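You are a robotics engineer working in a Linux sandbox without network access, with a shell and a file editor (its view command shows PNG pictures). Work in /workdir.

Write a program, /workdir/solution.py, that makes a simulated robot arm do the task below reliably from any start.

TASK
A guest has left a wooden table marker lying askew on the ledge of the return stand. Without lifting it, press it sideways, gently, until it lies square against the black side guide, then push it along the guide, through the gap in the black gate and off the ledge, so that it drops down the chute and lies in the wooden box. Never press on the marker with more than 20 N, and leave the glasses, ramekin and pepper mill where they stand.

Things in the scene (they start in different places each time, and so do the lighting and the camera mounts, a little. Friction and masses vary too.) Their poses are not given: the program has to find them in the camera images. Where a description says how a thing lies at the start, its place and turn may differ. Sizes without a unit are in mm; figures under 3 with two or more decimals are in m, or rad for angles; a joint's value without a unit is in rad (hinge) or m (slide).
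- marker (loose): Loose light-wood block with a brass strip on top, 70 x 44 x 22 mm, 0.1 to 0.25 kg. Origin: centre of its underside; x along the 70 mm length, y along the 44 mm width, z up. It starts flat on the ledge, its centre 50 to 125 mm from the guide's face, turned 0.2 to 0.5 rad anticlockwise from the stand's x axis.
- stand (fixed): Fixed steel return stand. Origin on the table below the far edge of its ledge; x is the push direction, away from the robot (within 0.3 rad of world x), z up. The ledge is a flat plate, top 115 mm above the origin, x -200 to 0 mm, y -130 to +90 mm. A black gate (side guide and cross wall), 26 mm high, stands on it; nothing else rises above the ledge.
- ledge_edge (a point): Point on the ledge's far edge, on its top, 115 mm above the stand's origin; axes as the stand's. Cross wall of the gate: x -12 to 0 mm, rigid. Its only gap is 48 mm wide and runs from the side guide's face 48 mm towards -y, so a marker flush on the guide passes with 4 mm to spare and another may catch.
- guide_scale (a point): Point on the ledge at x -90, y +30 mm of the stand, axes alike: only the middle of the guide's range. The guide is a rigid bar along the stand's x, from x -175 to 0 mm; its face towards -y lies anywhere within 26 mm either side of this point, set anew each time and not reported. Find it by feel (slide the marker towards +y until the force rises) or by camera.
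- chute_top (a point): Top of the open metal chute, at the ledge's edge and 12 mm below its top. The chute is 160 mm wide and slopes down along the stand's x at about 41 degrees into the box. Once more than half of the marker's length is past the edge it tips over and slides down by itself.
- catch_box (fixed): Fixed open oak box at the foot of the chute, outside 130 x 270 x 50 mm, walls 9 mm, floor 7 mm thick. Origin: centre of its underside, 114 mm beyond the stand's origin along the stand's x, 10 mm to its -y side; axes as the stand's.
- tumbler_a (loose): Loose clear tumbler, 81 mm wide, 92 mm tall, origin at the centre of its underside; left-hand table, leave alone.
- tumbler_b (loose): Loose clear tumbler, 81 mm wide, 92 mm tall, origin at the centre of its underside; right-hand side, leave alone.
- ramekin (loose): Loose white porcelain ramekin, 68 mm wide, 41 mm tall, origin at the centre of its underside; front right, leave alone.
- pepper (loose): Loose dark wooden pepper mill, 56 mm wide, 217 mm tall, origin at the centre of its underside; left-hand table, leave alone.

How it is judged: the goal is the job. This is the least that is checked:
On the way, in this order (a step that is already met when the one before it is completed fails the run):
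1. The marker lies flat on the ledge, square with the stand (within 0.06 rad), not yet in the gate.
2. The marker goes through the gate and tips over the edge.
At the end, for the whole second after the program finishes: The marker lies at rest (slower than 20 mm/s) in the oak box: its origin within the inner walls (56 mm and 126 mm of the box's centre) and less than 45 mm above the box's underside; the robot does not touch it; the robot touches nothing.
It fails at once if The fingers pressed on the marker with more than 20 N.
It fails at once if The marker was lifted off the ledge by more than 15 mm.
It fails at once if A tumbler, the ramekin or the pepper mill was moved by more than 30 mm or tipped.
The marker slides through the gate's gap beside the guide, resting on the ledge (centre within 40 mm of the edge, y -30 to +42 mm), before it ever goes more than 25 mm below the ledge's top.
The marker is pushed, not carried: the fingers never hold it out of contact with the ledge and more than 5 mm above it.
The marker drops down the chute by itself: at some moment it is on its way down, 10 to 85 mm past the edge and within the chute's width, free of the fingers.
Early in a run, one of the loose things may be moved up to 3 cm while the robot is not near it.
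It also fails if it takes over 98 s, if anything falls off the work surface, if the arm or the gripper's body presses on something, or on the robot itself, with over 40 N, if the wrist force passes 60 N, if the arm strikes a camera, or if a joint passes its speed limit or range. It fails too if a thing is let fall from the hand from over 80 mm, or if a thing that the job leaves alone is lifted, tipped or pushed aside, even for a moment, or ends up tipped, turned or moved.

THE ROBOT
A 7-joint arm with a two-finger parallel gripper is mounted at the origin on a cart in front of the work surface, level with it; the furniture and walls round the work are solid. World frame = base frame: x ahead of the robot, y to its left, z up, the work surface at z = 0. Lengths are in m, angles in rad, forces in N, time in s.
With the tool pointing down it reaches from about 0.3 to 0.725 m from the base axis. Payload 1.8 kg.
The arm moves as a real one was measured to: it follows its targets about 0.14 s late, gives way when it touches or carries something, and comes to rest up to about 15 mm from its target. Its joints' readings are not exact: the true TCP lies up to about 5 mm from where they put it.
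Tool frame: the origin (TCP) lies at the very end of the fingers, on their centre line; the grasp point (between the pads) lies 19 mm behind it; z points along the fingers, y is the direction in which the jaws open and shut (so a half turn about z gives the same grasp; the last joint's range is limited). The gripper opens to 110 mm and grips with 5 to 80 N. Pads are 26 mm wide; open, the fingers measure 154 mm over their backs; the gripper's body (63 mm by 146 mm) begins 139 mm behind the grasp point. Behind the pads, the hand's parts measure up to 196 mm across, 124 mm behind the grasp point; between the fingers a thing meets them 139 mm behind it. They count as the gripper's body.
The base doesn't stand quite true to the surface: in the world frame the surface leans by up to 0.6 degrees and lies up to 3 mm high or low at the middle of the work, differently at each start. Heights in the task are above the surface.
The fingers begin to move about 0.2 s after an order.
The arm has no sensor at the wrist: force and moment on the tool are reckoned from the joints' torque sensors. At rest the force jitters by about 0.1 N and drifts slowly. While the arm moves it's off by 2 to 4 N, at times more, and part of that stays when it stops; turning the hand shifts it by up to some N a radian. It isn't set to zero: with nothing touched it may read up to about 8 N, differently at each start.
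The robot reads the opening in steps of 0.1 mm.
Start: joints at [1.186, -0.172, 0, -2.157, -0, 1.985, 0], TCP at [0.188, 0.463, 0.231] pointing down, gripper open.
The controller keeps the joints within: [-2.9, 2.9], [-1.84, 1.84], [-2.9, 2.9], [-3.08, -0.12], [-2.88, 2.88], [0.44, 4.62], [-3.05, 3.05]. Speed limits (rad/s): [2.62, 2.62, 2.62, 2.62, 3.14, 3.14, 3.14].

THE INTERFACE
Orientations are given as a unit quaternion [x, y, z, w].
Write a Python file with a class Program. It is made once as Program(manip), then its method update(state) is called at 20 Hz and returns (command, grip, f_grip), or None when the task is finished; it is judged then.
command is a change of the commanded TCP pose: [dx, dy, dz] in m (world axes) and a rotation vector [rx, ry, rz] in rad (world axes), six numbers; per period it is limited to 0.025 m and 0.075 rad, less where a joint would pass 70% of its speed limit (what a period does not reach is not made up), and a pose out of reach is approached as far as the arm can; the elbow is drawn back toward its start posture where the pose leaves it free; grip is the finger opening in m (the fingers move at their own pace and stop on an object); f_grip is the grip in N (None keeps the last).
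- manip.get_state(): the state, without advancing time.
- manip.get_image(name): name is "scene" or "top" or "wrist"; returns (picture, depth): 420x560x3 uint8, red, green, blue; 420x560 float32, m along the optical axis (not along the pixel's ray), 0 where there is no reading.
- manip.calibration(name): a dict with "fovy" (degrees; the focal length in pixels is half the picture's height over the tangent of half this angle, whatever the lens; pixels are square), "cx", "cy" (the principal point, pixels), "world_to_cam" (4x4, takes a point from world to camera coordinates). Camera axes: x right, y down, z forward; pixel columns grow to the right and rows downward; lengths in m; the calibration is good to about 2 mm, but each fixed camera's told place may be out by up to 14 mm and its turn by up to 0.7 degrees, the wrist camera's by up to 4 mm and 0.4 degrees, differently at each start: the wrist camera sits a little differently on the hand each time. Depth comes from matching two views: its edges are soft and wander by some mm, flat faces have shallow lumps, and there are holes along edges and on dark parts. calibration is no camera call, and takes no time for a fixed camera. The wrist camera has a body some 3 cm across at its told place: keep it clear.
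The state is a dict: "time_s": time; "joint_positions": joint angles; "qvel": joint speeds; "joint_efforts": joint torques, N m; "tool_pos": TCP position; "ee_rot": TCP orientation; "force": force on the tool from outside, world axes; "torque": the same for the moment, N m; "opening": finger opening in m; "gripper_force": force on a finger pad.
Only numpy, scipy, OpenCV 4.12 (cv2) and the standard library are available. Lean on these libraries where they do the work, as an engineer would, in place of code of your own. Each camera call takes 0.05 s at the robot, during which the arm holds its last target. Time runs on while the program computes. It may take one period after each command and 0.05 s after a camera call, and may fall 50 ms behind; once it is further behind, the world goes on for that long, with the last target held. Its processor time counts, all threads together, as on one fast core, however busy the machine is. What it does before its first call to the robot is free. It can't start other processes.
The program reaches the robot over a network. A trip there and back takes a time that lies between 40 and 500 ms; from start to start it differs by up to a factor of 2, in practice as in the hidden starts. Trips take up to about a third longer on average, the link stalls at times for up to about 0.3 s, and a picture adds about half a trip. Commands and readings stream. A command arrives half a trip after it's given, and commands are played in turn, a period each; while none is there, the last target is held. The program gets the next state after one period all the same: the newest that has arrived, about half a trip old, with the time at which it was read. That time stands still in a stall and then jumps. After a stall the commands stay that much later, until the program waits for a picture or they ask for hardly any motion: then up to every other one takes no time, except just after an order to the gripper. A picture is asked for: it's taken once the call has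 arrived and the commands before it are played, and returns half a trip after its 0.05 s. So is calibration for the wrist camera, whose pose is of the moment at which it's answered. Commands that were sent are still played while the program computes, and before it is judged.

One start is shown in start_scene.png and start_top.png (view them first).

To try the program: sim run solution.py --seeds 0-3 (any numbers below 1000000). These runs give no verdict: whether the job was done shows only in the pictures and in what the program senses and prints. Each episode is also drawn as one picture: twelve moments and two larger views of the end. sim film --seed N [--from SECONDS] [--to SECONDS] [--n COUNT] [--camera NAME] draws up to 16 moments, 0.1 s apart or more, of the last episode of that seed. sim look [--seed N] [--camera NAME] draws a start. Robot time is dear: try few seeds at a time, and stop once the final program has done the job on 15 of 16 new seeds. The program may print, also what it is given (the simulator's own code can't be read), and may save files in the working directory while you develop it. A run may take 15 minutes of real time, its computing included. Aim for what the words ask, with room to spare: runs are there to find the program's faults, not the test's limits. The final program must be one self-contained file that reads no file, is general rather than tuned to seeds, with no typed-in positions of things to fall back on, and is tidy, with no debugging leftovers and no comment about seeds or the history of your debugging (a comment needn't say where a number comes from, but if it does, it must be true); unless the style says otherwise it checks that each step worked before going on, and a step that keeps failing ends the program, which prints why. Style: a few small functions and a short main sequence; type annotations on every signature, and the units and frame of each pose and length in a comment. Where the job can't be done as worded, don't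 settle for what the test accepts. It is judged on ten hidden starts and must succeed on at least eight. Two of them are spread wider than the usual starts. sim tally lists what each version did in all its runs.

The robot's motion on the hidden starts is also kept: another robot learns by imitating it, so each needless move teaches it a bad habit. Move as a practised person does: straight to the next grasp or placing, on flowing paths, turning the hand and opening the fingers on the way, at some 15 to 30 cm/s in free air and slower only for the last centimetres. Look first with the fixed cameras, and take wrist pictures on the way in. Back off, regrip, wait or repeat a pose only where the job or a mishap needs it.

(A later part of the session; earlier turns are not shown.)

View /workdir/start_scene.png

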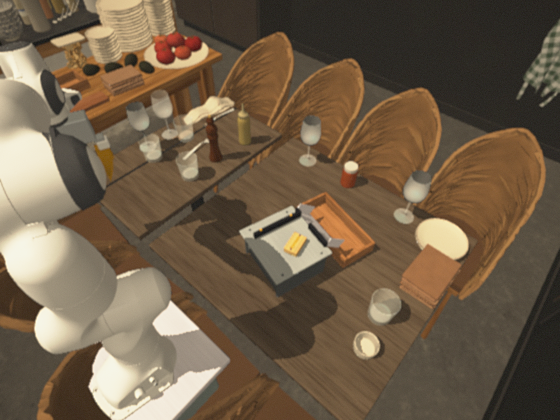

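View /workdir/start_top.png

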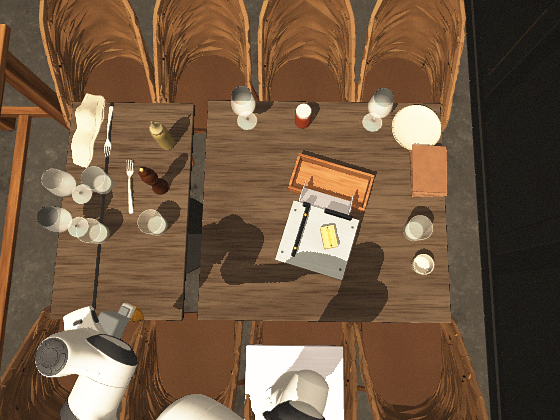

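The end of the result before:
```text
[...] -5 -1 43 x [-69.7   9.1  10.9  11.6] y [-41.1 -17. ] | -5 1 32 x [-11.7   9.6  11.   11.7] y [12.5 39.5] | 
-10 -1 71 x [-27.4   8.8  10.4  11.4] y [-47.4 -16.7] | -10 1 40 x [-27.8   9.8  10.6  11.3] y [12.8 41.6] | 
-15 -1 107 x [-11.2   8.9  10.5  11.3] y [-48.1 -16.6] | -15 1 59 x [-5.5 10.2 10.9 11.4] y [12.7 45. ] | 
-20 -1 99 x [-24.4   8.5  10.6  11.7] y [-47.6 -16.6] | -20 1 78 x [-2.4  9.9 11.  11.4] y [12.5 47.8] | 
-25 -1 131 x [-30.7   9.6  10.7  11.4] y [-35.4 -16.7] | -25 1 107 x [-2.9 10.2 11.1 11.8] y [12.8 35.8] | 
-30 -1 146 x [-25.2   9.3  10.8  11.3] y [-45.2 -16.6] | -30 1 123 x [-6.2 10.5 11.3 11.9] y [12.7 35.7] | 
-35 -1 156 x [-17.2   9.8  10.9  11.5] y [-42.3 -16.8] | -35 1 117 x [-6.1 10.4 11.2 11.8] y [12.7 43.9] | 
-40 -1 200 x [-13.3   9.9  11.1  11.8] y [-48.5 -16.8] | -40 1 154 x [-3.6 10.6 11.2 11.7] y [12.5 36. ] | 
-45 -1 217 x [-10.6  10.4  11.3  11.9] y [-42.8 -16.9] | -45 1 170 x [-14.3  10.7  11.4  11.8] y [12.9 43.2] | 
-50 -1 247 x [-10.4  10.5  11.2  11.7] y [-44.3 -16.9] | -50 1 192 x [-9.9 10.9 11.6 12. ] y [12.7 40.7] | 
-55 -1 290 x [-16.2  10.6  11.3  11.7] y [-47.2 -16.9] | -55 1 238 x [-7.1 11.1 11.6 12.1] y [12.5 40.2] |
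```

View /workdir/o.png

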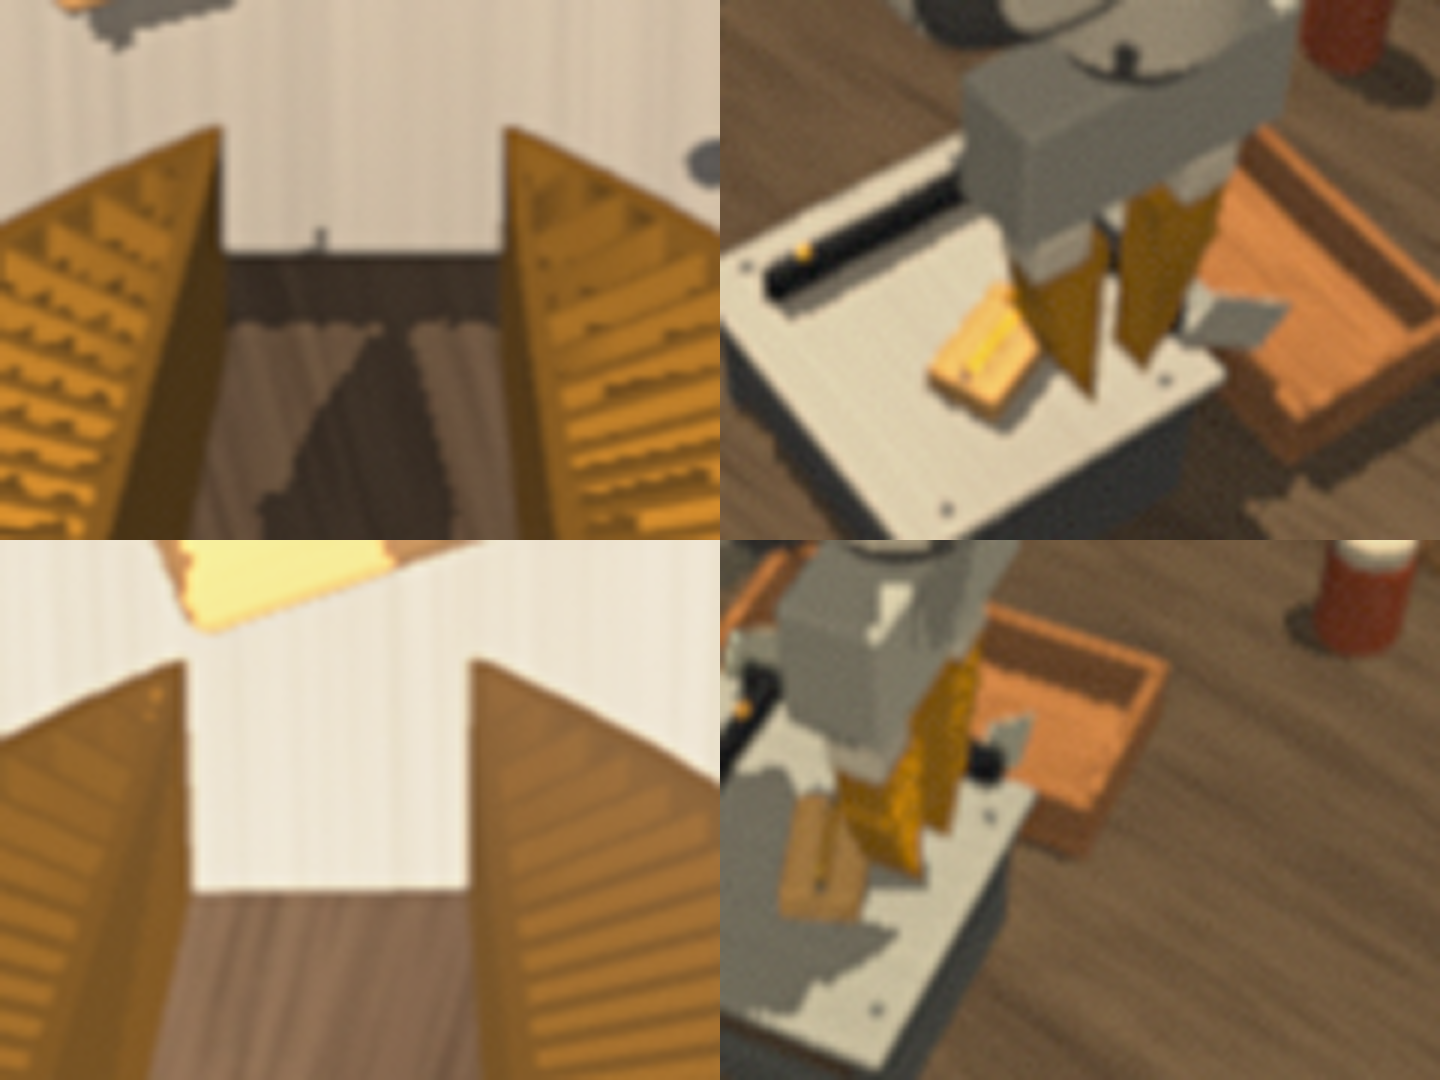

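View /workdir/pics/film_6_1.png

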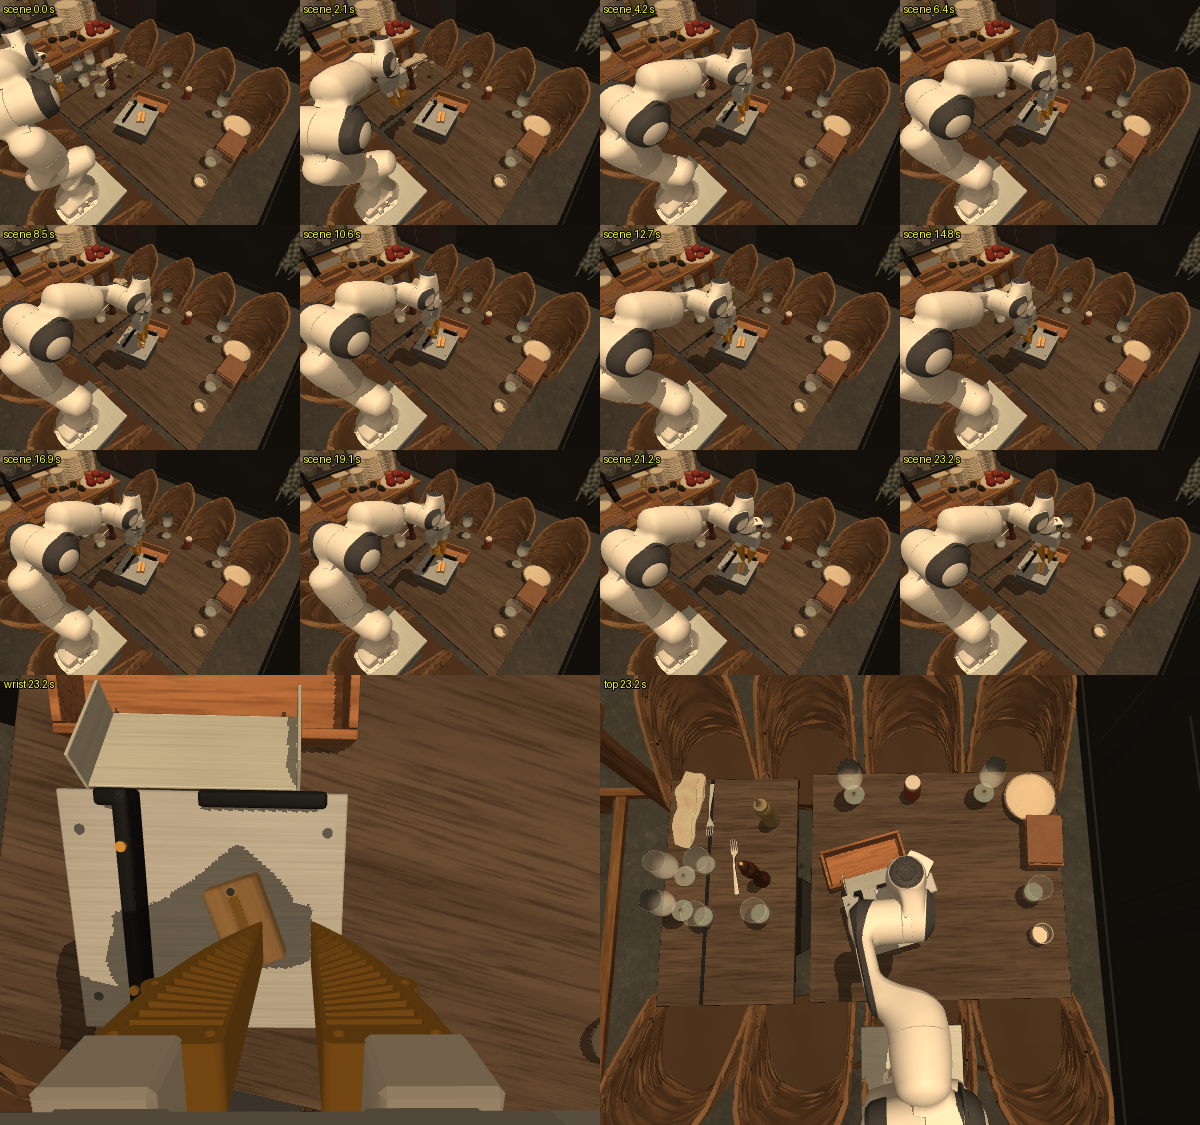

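```bash
cd /workdir; cat > solution.py <<'E'
"""Square a table marker against the side guide, then push it through the gate into the box.

Lengths are in m, angles in rad, forces in N, times in s. Frames are 4x4 matrices to the world:
  stand frame: on the ledge's top at its far edge, x along the push, z up.
  gate frame:  the stand frame shifted along y, so that y = 0 is the guide's face.
A hand pose is [x, y, z, yaw]: the TCP, and the heading of the tool's x axis (its camera side).
A rectangle's pose is [x, y, yaw] of its centre.
"""
from collections import deque
from typing import Any, Generator, Iterator, Optional, Sequence

import cv2
import numpy as np
from scipy.optimize import least_squares
from scipy.spatial.transform import Rotation

Array = np.ndarray
Motion = Generator[Array, None, bool]  # yields a command per period, returns whether it worked

PERIOD = 0.05                       # s
LEDGE_SIZE = (0.200, 0.220)         # m, stand x and y
LEDGE_CENTRE = (-0.100, -0.020)     # m, stand frame
LEDGE_HEIGHT = 0.115                # m above the table
BOX_CENTRE = (0.114, -0.010)        # m, stand frame
MARKER_SIZE = (0.070, 0.044)        # m, marker x and y
FINGER_FRONT = 0.012                # m, tool x: TCP to the fingers' flat side
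FINGER_BACK = 0.007                 # m, tool y: TCP to a shut finger's back, at the marker's top

OPEN, SPREAD, SHUT = 0.110, 0.040, 0.0  # m, openings for looking, squaring and pushing out
LOOK_HEIGHT = 0.095                 # m, TCP above the ledge
PUSH_HEIGHT = 0.010                 # m, TCP above the ledge
FAST, NEAR, SLIDE, CREEP = 0.28, 0.15, 0.05, 0.012  # m/s
PRESS_FORCE, JAM_FORCE = 4.0, 9.0   # N, rise that means: on the guide, stuck
ATTEMPTS = 3


class Failure(Exception):
    """A step did not work; the message says why."""


# ---------------------------------------------------------------- geometry

def make_frame(rotation: Rotation, origin: Sequence[float]) -> Array:
    """4x4 frame from its rotation and its origin (m) in the parent frame."""
    frame = np.eye(4)
    frame[:3, :3], frame[:3, 3] = rotation.as_matrix(), origin
    return frame


def flat_frame(x: float, y: float, z: float = 0.0, yaw: float = 0.0) -> Array:
    """Frame at (x, y, z) (m) in the parent frame, turned by yaw (rad) about its z."""
    return make_frame(Rotation.from_euler("z", yaw), (x, y, z))


def heading(frame: Array) -> float:
    """Heading (rad) of a frame's x axis in its parent frame."""
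    return float(np.arctan2(frame[1, 0], frame[0, 0]))


def to_local(frame: Array, points: Array) -> Array:
    """Points (m) of the parent frame, expressed in `frame`."""
    return (points - frame[:3, 3]) @ frame[:3, :3]


def hand_pose(frame: Array, x: float, y: float, z: float, turn: float = 0.0) -> Array:
    """World hand pose at (x, y, z) (m) of `frame`, facing its +y, turned on by `turn` (rad)."""
    return np.r_[(frame @ (x, y, z, 1.0))[:3], heading(frame) + np.pi / 2 + turn]


# -------------------------------------------------------------- perception

def point_cloud(depth: Array, lens: dict, camera: Array) -> Array:
    """World point (m) of each pixel, NaN without a reading; `camera` is the camera's frame."""
    focal = depth.shape[0] / 2 / np.tan(np.radians(lens["fovy"]) / 2)
    row, col = np.indices(depth.shape)
    z = np.where(depth > 0, depth, np.nan)
    points = np.dstack([(col - lens["cx"]) / focal * z, (row - lens["cy"]) / focal * z, z])
    return points @ camera[:3, :3].T + camera[:3, 3]


def within(points: Array, low: Sequence[float], high: Sequence[float]) -> Array:
    """Mask of the points inside a box with the corners low and high (m, the points' frame)."""
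    return ((points > low) & (points < high)).all(axis=-1)


def largest_blob(mask: Array, points: Array, thinnest: int, name: str) -> Array:
    """Points of the mask's largest patch, without the parts under `thinnest` pixels wide."""
    solid = cv2.morphologyEx(mask.astype(np.uint8), cv2.MORPH_CLOSE, np.ones((3, 3)))
    solid = cv2.morphologyEx(solid, cv2.MORPH_OPEN, np.ones((thinnest, thinnest)))
    count, labels, stats, _ = cv2.connectedComponentsWithStats(solid)
    if count < 2:
        raise Failure(f"the {name} is not in view")
    return points[mask & (labels == 1 + stats[1:, cv2.CC_STAT_AREA].argmax())]


def fit_rectangle(points: Array, size: Sequence[float], yaw: float, slack: float, name: str) -> Array:
    """Pose, in the points' frame, of the rectangle of `size` (m) they fill to within `slack` (m).

    Of the four equal headings, the one nearest to `yaw` (rad) is taken.
    """
    xy = points[:, :2].astype(np.float32)
    centre, _, degrees = cv2.minAreaRect(xy)
    yaw += (np.radians(degrees) - yaw + np.pi / 4) % (np.pi / 2) - np.pi / 4
    extent = np.ptp(to_local(flat_frame(*centre, yaw=yaw), points)[:, :2], axis=0)
    if np.abs(extent - size).max() > slack:
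        raise Failure(f"what should be the {name} measures {np.round(extent * 1000)} mm")
    return np.r_[centre, yaw]


def level_with_ledge(cloud: Array, frame: Array) -> Array:
    """A rough stand frame, raised and tilted so that z = 0 is the ledge seen in the world cloud."""
    local = to_local(frame, cloud[::3, ::3])
    top = local[within(local, (-0.18, -0.11, -0.05), (-0.03, 0.07, 0.05))]
    if len(top) < 100:
        raise Failure("the ledge is not in view")
    terms = np.c_[top[:, :2], np.ones(len(top))]
    plane = np.array([0.0, 0.0, np.median(top[:, 2])])
    for band in (0.008, 0.004, 0.003):  # m
        flat = np.abs(terms @ plane - top[:, 2]) < band
        plane = np.linalg.lstsq(terms[flat], top[flat, 2], rcond=None)[0]
    return frame @ make_frame(Rotation.from_rotvec((plane[1], -plane[0], 0.0)), (0, 0, plane[2]))


def find_stand(cloud: Array) -> Array:
    """Stand frame from the top camera's world cloud, as good as that camera's mount."""
    raised = within(cloud, (0.2, -0.4, LEDGE_HEIGHT - 0.035), (0.8, 0.4, LEDGE_HEIGHT + 0.06))
    points = largest_blob(raised, cloud, 15, "stand")
    height = np.median(points[:, 2])
    x, y, yaw = fit_rectangle(points[points[:, 2] > height - 0.008], LEDGE_SIZE, 0.0, 0.04, "ledge")
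    rough = flat_frame(x, y, height, yaw) @ flat_frame(-LEDGE_CENTRE[0], -LEDGE_CENTRE[1])
    return level_with_ledge(cloud, rough)


def is_black(image: Array) -> Array:
    """Mask of the pixels as dark as the gate."""
    return (image.max(axis=2) < 70) & (np.ptp(image, axis=2) < 20)


def marker_points(image: Array, cloud: Array, frame: Array) -> Array:
    """Points (m) of the marker's top in `frame`, a stand or gate frame."""
    local = to_local(frame, cloud)
    wooden = image[..., 0] > 1.3 * image[..., 2] + 5
    raised = within(local, (-0.22, -0.21, 0.012), (0.04, 0.09, 0.030))
    return largest_blob(raised & wooden, local, 5, "marker")


def find_marker(image: Array, cloud: Array, gate: Array) -> Array:
    """Marker pose in the gate frame, from a wrist picture."""
    return fit_rectangle(marker_points(image, cloud, gate), MARKER_SIZE, 0.25, 0.008, "marker")


def find_gate(image: Array, cloud: Array, stand: Array) -> Array:
    """Gate frame from a wrist picture and a rough stand frame."""
    frame = level_with_ledge(cloud, stand)
    local = to_local(frame, cloud)
    black = local[is_black(image) & within(local, (-0.22, -0.16, 0.013), (0.05, 0.13, 0.032))]
    slices = [black[np.abs(black[:, 0] - x) < 0.004] for x in np.arange(-0.19, -0.045, 0.008)]
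    face = np.array([np.percentile(s[:, :2], (50, 4), axis=0).diagonal() for s in slices if len(s) > 40])
    if len(face) < 8:
        raise Failure("the guide is not in view")
    slope, offset = least_squares(lambda line: np.polyval(line, face[:, 0]) - face[:, 1],
                                  (0.0, np.median(face[:, 1])), loss="cauchy", f_scale=0.001).x
    along = flat_frame(0.0, offset, yaw=np.arctan(slope))
    return frame @ along @ flat_frame(np.percentile(to_local(along, black)[:, 0], 99), 0.0)


def is_flush(marker: Array) -> bool:
    """Whether a marker pose (gate frame) is square and against the guide."""
    return abs(marker[2]) < 0.045 and marker[1] > -MARKER_SIZE[1] / 2 - 0.003


def is_in_box(cloud: Array, stand: Array) -> bool:
    """Whether the world cloud shows something of the marker's size on the floor of the box."""
    local = to_local(stand @ flat_frame(*BOX_CENTRE, -LEDGE_HEIGHT), cloud)
    inside = within(local, (-0.04, -0.10, -0.01), (0.048, 0.10, 0.055))
    cells = np.unique(np.floor(local[inside & (local[..., 2] > 0.02), :2] / 0.002), axis=0)
    return len(cells) * 0.002 ** 2 > 0.25 * MARKER_SIZE[0] * MARKER_SIZE[1]


# ------------------------------------------------------------------ motion

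def blend(start: Array, legs: Sequence[tuple[Array, float]], ramp: float) -> Array:
    """World hand poses, one a period, along legs of (pose, m/s); corners round off over `ramp` s."""
    poses = np.array([start] + [pose for pose, _ in legs])
    steps = np.diff(poses, axis=0)
    travel = np.linalg.norm(steps[:, :3], axis=1) / [speed for _, speed in legs]
    times = np.r_[0.0, np.cumsum(np.maximum(travel, np.abs(steps[:, 3]) / 0.8) + 1e-6)]
    window = np.hanning(round(ramp / PERIOD) + 2)[1:-1]
    clock = np.arange(2 - len(window), np.ceil(times[-1] / PERIOD) + len(window)) * PERIOD
    return np.column_stack([np.convolve(np.interp(clock, times, axis), window / window.sum(), "valid")
                            for axis in poses.T])


class Arm:
    """Streams hand poses, and trims away the offset that joint friction leaves."""

    def __init__(self, state: dict) -> None:
        self.state = state
        self.opening = OPEN
        self.pose = np.r_[state["tool_pos"], heading(tool_frame(state))]  # world hand pose asked for
        self.trim = np.zeros(3)                                           # m, world
        self.trail = deque([self.pose[:3]] * 16, maxlen=16)               # m, world: last asked for
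        self.forces = deque([state["force"]], maxlen=12)                  # N, world: last read

    def step(self, pose: Array, gain: float) -> Array:
        """Command that moves on to a world hand pose; `gain` (1/s) is the trim's rate."""
        self.forces.append(self.state["force"])
        self.trail.append(pose[:3])
        change = np.clip(self.trim + gain * PERIOD * self.off_trail(), -0.012, 0.012) - self.trim
        command = np.r_[pose[:3] - self.pose[:3] + change, 0.0, 0.0, pose[3] - self.pose[3]]
        self.pose, self.trim = pose, self.trim + change
        return command

    def off_trail(self) -> Array:
        """Way (m, world) from the TCP to the path last asked for; lag along it does not count."""
        trail = np.array(self.trail) - self.state["tool_pos"]
        starts, steps = trail[:-1], np.diff(trail, axis=0)
        share = np.clip(-(starts * steps).sum(axis=1) / ((steps ** 2).sum(axis=1) + 1e-12), 0, 1)
        nearest = starts + share[:, None] * steps
        return nearest[np.linalg.norm(nearest, axis=1).argmin()]

    def force(self) -> Array:
        """Force (N, world) on the tool, averaged over the last readings."""
        return np.mean(list(self.forces)[-2:], axis=0)

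    def move(self, legs: Sequence[tuple[Array, float]], ramp: float = 0.4, gain: float = 1.5,
             limit: float = np.inf) -> Motion:
        """Follow legs of (world hand pose, m/s); give up if the force changes by `limit` (N)."""
        rest = self.force()
        for pose in blend(self.pose, legs, ramp):
            if np.linalg.norm(self.force() - rest) > limit:
                return False
            yield self.step(pose, gain)
        return True

    def hold(self, seconds: float) -> Iterator[Array]:
        """Keep the target while the arm catches up with it."""
        for _ in range(round(seconds / PERIOD)):
            yield self.step(self.pose, 0.0)


def tool_frame(state: dict) -> Array:
    """The tool's frame in the world, as the joints read it."""
    return make_frame(Rotation.from_quat(state["ee_rot"]), state["tool_pos"])


# ---------------------------------------------------------------- the job

def beside(gate: Array, marker: Sequence[float], gap: float, z: float = PUSH_HEIGHT) -> Array:
    """World hand pose `gap` (m) off the long side of a marker pose (gate frame), z (m) up."""
    frame = gate @ flat_frame(marker[0], marker[1], yaw=marker[2])
    return hand_pose(frame, 0.0, -MARKER_SIZE[1] / 2 - FINGER_FRONT - gap, z)


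def press_to_guide(arm: Arm, gate: Array, marker: Array) -> Motion:
    """Slide the marker (pose in the gate frame) to the guide on two fingertips, turning it square."""
    x, y, yaw = marker
    flush = np.array([x, -MARKER_SIZE[1] / 2, 0.0])
    squared = (x, min(y + 0.045, flush[1] - 0.006), 0.0)
    arm.opening = SPREAD
    legs = [(beside(gate, marker, 0.018, 0.045), NEAR), (beside(gate, marker, 0.014), 0.08),
            (beside(gate, marker, 0.0), SLIDE), (beside(gate, squared, 0.0), SLIDE),
            (beside(gate, flush, 0.005), SLIDE), (beside(gate, flush, -0.018), CREEP)]
    rest = arm.force()
    for pose in blend(arm.pose, legs, 0.4):
        to_go = (beside(gate, flush, 0.0)[:3] - arm.state["tool_pos"]) @ gate[:3, 1]
        if to_go > 0.008:
            sliding = np.mean(arm.forces, axis=0)
            if np.linalg.norm(arm.force() - rest) > JAM_FORCE:
                return False
        elif (sliding - arm.force()) @ gate[:3, 1] > PRESS_FORCE:
            break
        yield arm.step(pose, 1.5 if to_go > 0.008 else 0.0)
    return True


def push_through_gate(arm: Arm, gate: Array, marker: Array) -> Motion:
    """Go round the flush marker (pose in the gate frame) and push it along the guide off the ledge."""
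    touch = marker[0] - MARKER_SIZE[0] / 2 - FINGER_BACK   # m, gate x of the TCP on meeting its end
    entry = -0.012 - MARKER_SIZE[0] - FINGER_BACK          # m, gate x of the TCP as its nose enters
    clear = -MARKER_SIZE[1] - FINGER_FRONT - 0.014         # m, gate y of the TCP when passing it
    lane = -MARKER_SIZE[1] / 2 - 0.007                     # m, gate y: off centre keeps its nose in
    arm.opening = SHUT
    arm.trim[:] = 0.0
    yield from arm.move([(hand_pose(gate, marker[0] - 0.008, clear, PUSH_HEIGHT + 0.005), 0.08),
                         (hand_pose(gate, touch - 0.022, clear, PUSH_HEIGHT + 0.006), 0.12),
                         (hand_pose(gate, touch - 0.022, lane, PUSH_HEIGHT + 0.002), 0.08)])
    return (yield from arm.move([(hand_pose(gate, touch, lane, PUSH_HEIGHT, 0.03), SLIDE),
                                 (hand_pose(gate, entry + 0.015, lane + 0.002, PUSH_HEIGHT, 0.03), 0.03),
                                 (hand_pose(gate, -0.022, lane + 0.003, PUSH_HEIGHT, 0.03), SLIDE)],
                                limit=JAM_FORCE))


class Program:
    def __init__(self, manip: Any) -> None:
        self.manip = manip
        state = manip.get_state()
        self.arm = Arm(state)
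        self.lens = manip.calibration("wrist")
        self.mount = np.linalg.inv(self.lens["world_to_cam"] @ tool_frame(state))  # camera in tool
        self.commands = self.run()

    def update(self, state: dict) -> Optional[tuple[Array, float, float]]:
        self.arm.state = state
        try:
            return next(self.commands), self.arm.opening, 10.0
        except StopIteration:
            return None
        except Failure as failure:
            print(f"Stopped: {failure}.")
            return None

    def look_from_top(self) -> tuple[Array, Array]:
        """The top camera's picture and its world cloud (m)."""
        image, depth = self.manip.get_image("top")
        lens = self.manip.calibration("top")
        return image, point_cloud(depth, lens, np.linalg.inv(lens["world_to_cam"]))

    def look_from_wrist(self) -> tuple[Array, Array]:
        """The wrist camera's picture and its world cloud (m); the arm should be at rest."""
        image, depth = self.manip.get_image("wrist")
        return image, point_cloud(depth, self.lens, tool_frame(self.manip.get_state()) @ self.mount)

    def run(self) -> Iterator[Array]:
        arm = self.arm
        image, cloud = self.look_from_top()
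        stand = find_stand(cloud)
        x, y, _ = marker_points(image, cloud, stand).mean(axis=0)
        yield from arm.move([(hand_pose(stand, x, max(y - 0.02, -0.055), LOOK_HEIGHT, 0.25), FAST)], 0.7, 0.0)
        yield from arm.hold(0.2)
        image, cloud = self.look_from_wrist()
        gate = find_gate(image, cloud, stand)
        marker = find_marker(image, cloud, gate)
        print(marker, (yield from press_to_guide(arm, gate, marker)))
        yield from arm.hold(0.1)
        image, cloud = self.look_from_wrist()
        gate = find_gate(image, cloud, stand)
        marker = find_marker(image, cloud, gate)
        print(marker, is_flush(marker))
        print((yield from push_through_gate(arm, gate, marker)))
        yield from arm.hold(0.2)
        yield from arm.move([(hand_pose(gate, -0.03, -0.03, 0.07), NEAR)])
        yield from arm.hold(0.2)
        print(is_in_box(self.look_from_wrist()[1], stand))
E
cat > tail.py <<'E'

import pickle, time as _t
_P=Program
_G=[]
_fg=find_gate
def find_gate(*a):
    g=_fg(*a);_G.append(g);return g
class _M:
    def __init__(s,m): s.m=m;s.pics=[]
    def get_state(s): return s.m.get_state()
    def calibration(s,n): return s.m.calibration(n)
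    def get_image(s,n):
        r=s.m.get_image(n);s.pics.append((n,r,s.m.get_state(),s.m.calibration(n) if n!='wrist' else None));return r
class Program(_P):
    def __init__(s,m):
        s.log=[];super().__init__(_M(m))
    def update(s,st):
        r=super().update(st)
        s.log.append((st,s.arm.pose.copy(),s.arm.trim.copy(),len(s.manip.pics)))
        if r is None:
            n=f'/workdir/data/r{_t.time_ns()}.pkl';print(n)
            pickle.dump(dict(log=s.log,pics=s.manip.pics,gates=_G,lens=s.lens,mount=s.mount),open(n,'wb'))
        return r
E
cat > t0.py <<'E'
import pickle,glob,time
from solution import *
np.set_printoptions(precision=4,suppress=True,linewidth=150)
for f in sorted(glob.glob('data/p*')):
    d=pickle.load(open(f,'rb'));(im,dp),c=d['top'];cl=point_cloud(dp,c,np.linalg.inv(c['world_to_cam']))
    s=find_stand(cl);print(s[:3,3],heading(s),marker_points(im,cl,s).mean(0))
    (im,dp),c=d['wrist'];P=to_local(tool_frame(d['st']),point_cloud(dp,c,np.linalg.inv(c['world_to_cam'])))
    m=within(P,(0,-.1,-.09),(.03,.1,-.02));print(' front',np.median(P[m],0))
    print(' holder',np.nanmedian(P[352:360,500:540].reshape(-1,3),0),np.nanmedian(P[352:360,5:30].reshape(-1,3),0))
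for f in sorted(glob.glob('data/q*')):
    log,pics=pickle.load(open(f,'rb'))
    for n,(im,dp),c,st in pics:
        t=time.process_time();cl=point_cloud(dp,c,np.linalg.inv(c['world_to_cam']))
        try:
            if n=='top' and st['time_s']<2: s=find_stand(cl);print('stand',s[:3,3],heading(s))
            if n=='wrist':
                g=find_gate(im,cl,s);print(g[:3,3],'%.3f'%heading(g),g[:2,2],end=' ');print(find_marker(im,cl,g),is_in_box(cl,s),time.process_time()-t)
        except Failure as e: print(e)
E
python t0.py
```

```text
[ 0.585  -0.1107  0.1184] 0.050695683461416514 [-0.1032 -0.0572  0.0205]
 front [ 0.0123 -0.054  -0.0694]
 holder [ 0.015   0.0731 -0.1313] [ 0.015  -0.0697 -0.131 ]
[ 0.6306 -0.0341  0.133 ] -0.24864133168043243 [-0.1028 -0.0575  0.0195]
 front [ 0.0095 -0.0535 -0.0695]
 holder [ 0.0118  0.0765 -0.1269] [ 0.0125 -0.0729 -0.1278]
[0.5685 0.1418 0.1082] 0.2767896021469441 [-0.106  -0.0515  0.0194]
 front [ 0.0107 -0.0568 -0.0693]
 holder [ 0.0135  0.0747 -0.1293] [ 0.013  -0.0721 -0.1282]
[0.6476 0.002  0.1226] -0.29663157948200264 [-0.0905 -0.0691  0.0211]
 front [ 0.0102 -0.0527 -0.0695]
 holder [ 0.013   0.0752 -0.1285] [ 0.0127 -0.0725 -0.1281]
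stand [ 0.6306 -0.0341  0.133 ] -0.24864133168043243
[0.627  0.0026 0.1149] -0.248 [-0.006  -0.0083] [-0.0962 -0.0973  0.3878] True 0.06826978000000006
the guide is not in view
[0.626  0.004  0.1149] -0.250 [-0.0063 -0.0107] what should be the marker measures [39. 59.] mm
[0.626  0.0039 0.115 ] -0.251 [-0.006  -0.0103] what should be the marker measures [24. 27.] mm
[0.6264 0.0038 0.1147] -0.253 [-0.0071 -0.0098] [-0.0952 -0.0979  0.4152] True 0.057765950000000066
[0.6252 0.0038 0.1147] -0.251 [-0.0036 -0.0083] what should be the marker measures [22. 49.] mm
stand [0.5685 0.1418 0.1082] 0.2767896021469441
[0.4756 0.1235 0.1162] 0.273 [0.0093 0.0001] [-0.0067 -0.0794  0.3317] True 0.06271969
[0.4734 0.122  0.1168] 0.259 [ 0.0078 -0.0013] [-0.0025 -0.0782  0.3409] True 0.058101659999999944
[0.4981 0.1322 0.1164] 0.280 [ 0.009  -0.0009] what should be the marker measures [44. 64.] mm
the guide is not in view
[0.5497 0.1458 0.1159] 0.270 [ 0.0083 -0.0015] what should be the marker measures [63. 21.] mm
[0.565  0.1521 0.1163] 0.272 [ 0.0108 -0.0051] [-0.0995 -0.0775  0.3355] False 0.05209291999999999
```

```bash
cd /workdir; cat > t1.py <<'E'
import pickle,glob,time
from solution import *
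ims=[]
for f in sorted(glob.glob('data/q*')):
    log,pics=pickle.load(open(f,'rb'))
    for n,(im,dp),c,st in [pics[1],pics[4],pics[-2]]:
        cl=point_cloud(dp,c,np.linalg.inv(c['world_to_cam']))
        m=(cl[...,2]>.128)&(cl[...,2]<.15)&(np.ptp(im,axis=2)<25)
        print(np.percentile(im.max(2)[m],[5,25,50,75,95]),np.percentile(np.ptp(im,axis=2)[m],[50,95]))
        ims.append(im[...,::-1])
cv2.imwrite('o.png',np.vstack([np.hstack(ims[:3]),np.hstack(ims[3:])]))
E
python t1.py
```

View /workdir/o.png

```text
[19. 34. 46. 59. 73.] [ 5. 11.]
[25. 36. 42. 50. 71.] [ 4. 13.]
[22. 30. 62. 77. 94.] [ 8. 16.]
[ 59.  69.  90. 102. 110.] [20. 24.]
[ 45.  57.  69.  91. 107.] [12. 24.]
[ 31.  39.  58.  99. 106.] [ 7. 22.]
```

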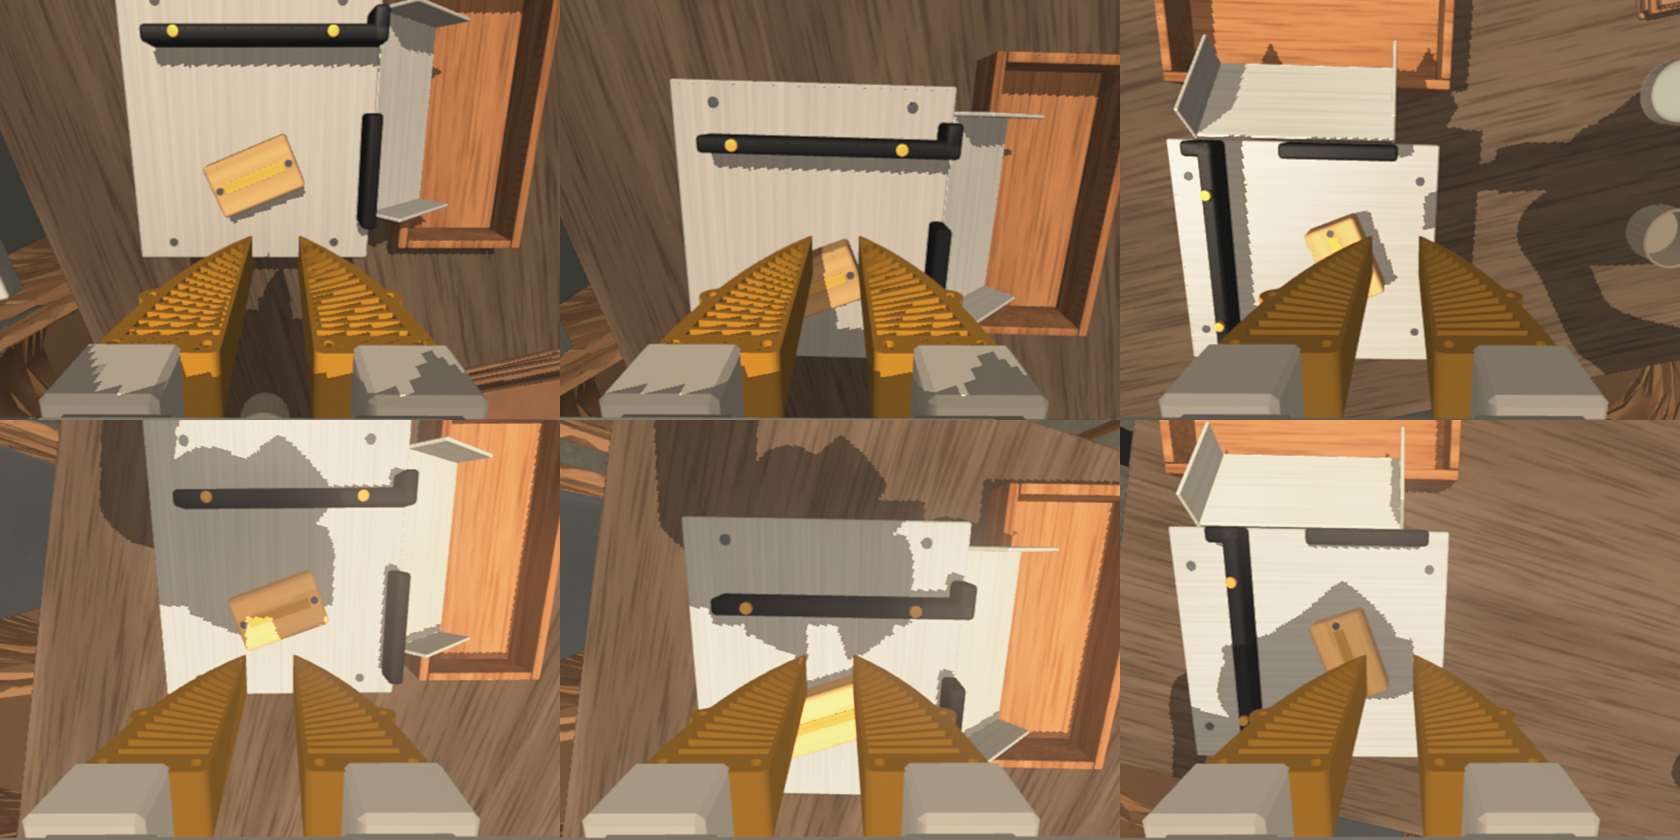

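```bash
cd /workdir; python - <<'E'
s=open('solution.py').read()
a=s.index('def is_black');b=s.index('def is_flush')
s=s[:a]+'''def is_wooden(image: Array) -> Array:
    """Mask of the pixels that are yellow or brown, not grey or black."""
    return image[..., 0].astype(int) - image[..., 2] > 35


def marker_points(image: Array, cloud: Array, frame: Array) -> Array:
    """Points (m) of the marker's top in `frame`, a stand or gate frame."""
    local = to_local(frame, cloud)
    raised = within(local, (-0.22, -0.21, 0.012), (0.04, 0.09, 0.030))
    return largest_blob(raised & is_wooden(image), local, 5, "marker")


def find_marker(image: Array, cloud: Array, gate: Array) -> Array:
    """Marker pose in the gate frame, from a wrist picture."""
    return fit_rectangle(marker_points(image, cloud, gate), MARKER_SIZE, 0.25, 0.008, "marker")


def find_gate(image: Array, cloud: Array, stand: Array) -> Array:
    """Gate frame from a wrist picture and a rough stand frame."""
    frame = level_with_ledge(cloud, stand)
    local = to_local(frame, cloud)
    tops = local[~is_wooden(image) & within(local, (-0.22, -0.16, 0.020), (0.05, 0.13, 0.032))]
    slices = [tops[np.abs(tops[:, 0] - x) < 0.004, :2] for x in np.arange(-0.19, -0.045, 0.008)]
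    slices = [s[s[:, 1] > np.percentile(s[:, 1], 90) - 0.02] for s in slices if len(s) > 30]
    if len(slices) < 8:
        raise Failure("the guide is not in view")
    x, y = np.array([np.percentile(s, (3, 97), axis=0).mean(axis=0) for s in slices]).T
    slope, offset = least_squares(lambda line: np.polyval(line, x) - y, (0.0, np.median(y)),
                                  loss="cauchy", f_scale=0.001).x
    face = flat_frame(0.0, offset - GUIDE_WIDTH / 2, yaw=np.arctan(slope))
    return frame @ face @ flat_frame(np.percentile(to_local(face, tops)[:, 0], 99), 0.0)


'''+s[b:]
a=s.index('def is_in_box');b=s.index('    cells =')
s=s[:a]+'''def is_in_box(cloud: Array, gate: Array) -> bool:
    """Whether the world cloud shows something of the marker's size on the floor of the box."""
    local = to_local(gate @ flat_frame(0.0, 0.0, -LEDGE_HEIGHT), cloud)
    inside = within(local, (0.075, -0.11, 0.02), (0.162, 0.05, 0.055))
'''+s[b:].replace('inside & (local[..., 2] > 0.02)','inside').replace('[1], stand))','[1], gate))')
s=s.replace('BOX_CENTRE = (0.114, -0.010)        # m, stand frame','GUIDE_WIDTH = 0.012                 # m')
open('solution.py','w').write(s)
E
sed -i 's/is_in_box(cl,s)/is_in_box(cl,g)/' t0.py
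cat >> t0.py <<'E'
out=[]
for f in sorted(glob.glob('data/q*')):
    log,pics=pickle.load(open(f,'rb'))
    n,(im,dp),c,st=pics[0];s=find_stand(point_cloud(dp,c,np.linalg.inv(c['world_to_cam'])))
    for n,(im,dp),c,st in [pics[1],pics[4]]:
        cl=point_cloud(dp,c,np.linalg.inv(c['world_to_cam']));g=find_gate(im,cl,s);L=to_local(g,cl).reshape(-1,3);col=im.reshape(-1,3)
        m=within(L,(-.12,-.02,-.01),(-.06,.03,.04));o=np.full((500,500,3),(0,90,0),'u1')
        o[(400-L[m,2]*1e4).astype(int),(200+L[m,1]*1e4).astype(int)]=col[m][:,::-1]
        o=cv2.dilate(o,np.ones((2,2)));o[:,200]=o[:,320]=(0,0,255);out.append(o)
cv2.imwrite('o.png',np.hstack(out))
E
python t0.py | tail -14
```

View /workdir/o.png

```text
stand [ 0.6306 -0.0341  0.133 ] -0.24864133168043243
[0.6272 0.0021 0.1149] -0.249 [-0.006  -0.0083] [-0.0963 -0.0966  0.388 ] False 0.050270590000000004
the guide is not in view
[0.6266 0.0034 0.1149] -0.250 [-0.0063 -0.0107] what should be the marker measures [39. 56.] mm
[0.6267 0.0032 0.115 ] -0.249 [-0.006  -0.0103] what should be the marker measures [25. 26.] mm
[0.6272 0.0039 0.1147] -0.247 [-0.0071 -0.0098] [-0.0964 -0.0976  0.4098] False 0.040583409999999986
[0.6245 0.0042 0.1147] -0.246 [-0.0036 -0.0083] what should be the marker measures [22. 49.] mm
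stand [0.5685 0.1418 0.1082] 0.2767896021469441
[0.565  0.1475 0.1153] 0.269 [0.0093 0.0001] [-0.0988 -0.079   0.3428] False 0.04461491999999989
[0.5656 0.1477 0.1162] 0.269 [ 0.0078 -0.0013] [-0.099  -0.0785  0.3306] False 0.04281739000000018
[0.5642 0.1492 0.1158] 0.272 [ 0.009  -0.0009] what should be the marker measures [44. 64.] mm
[0.5649 0.1486 0.1158] 0.270 [ 0.0094 -0.0009] what should be the marker measures [35. 52.] mm
[0.564  0.1492 0.1158] 0.274 [ 0.0083 -0.0015] what should be the marker measures [63. 21.] mm
[0.5656 0.1523 0.1162] 0.271 [ 0.0108 -0.0051] [-0.1    -0.0777  0.337 ] False 0.04521558000000003
```

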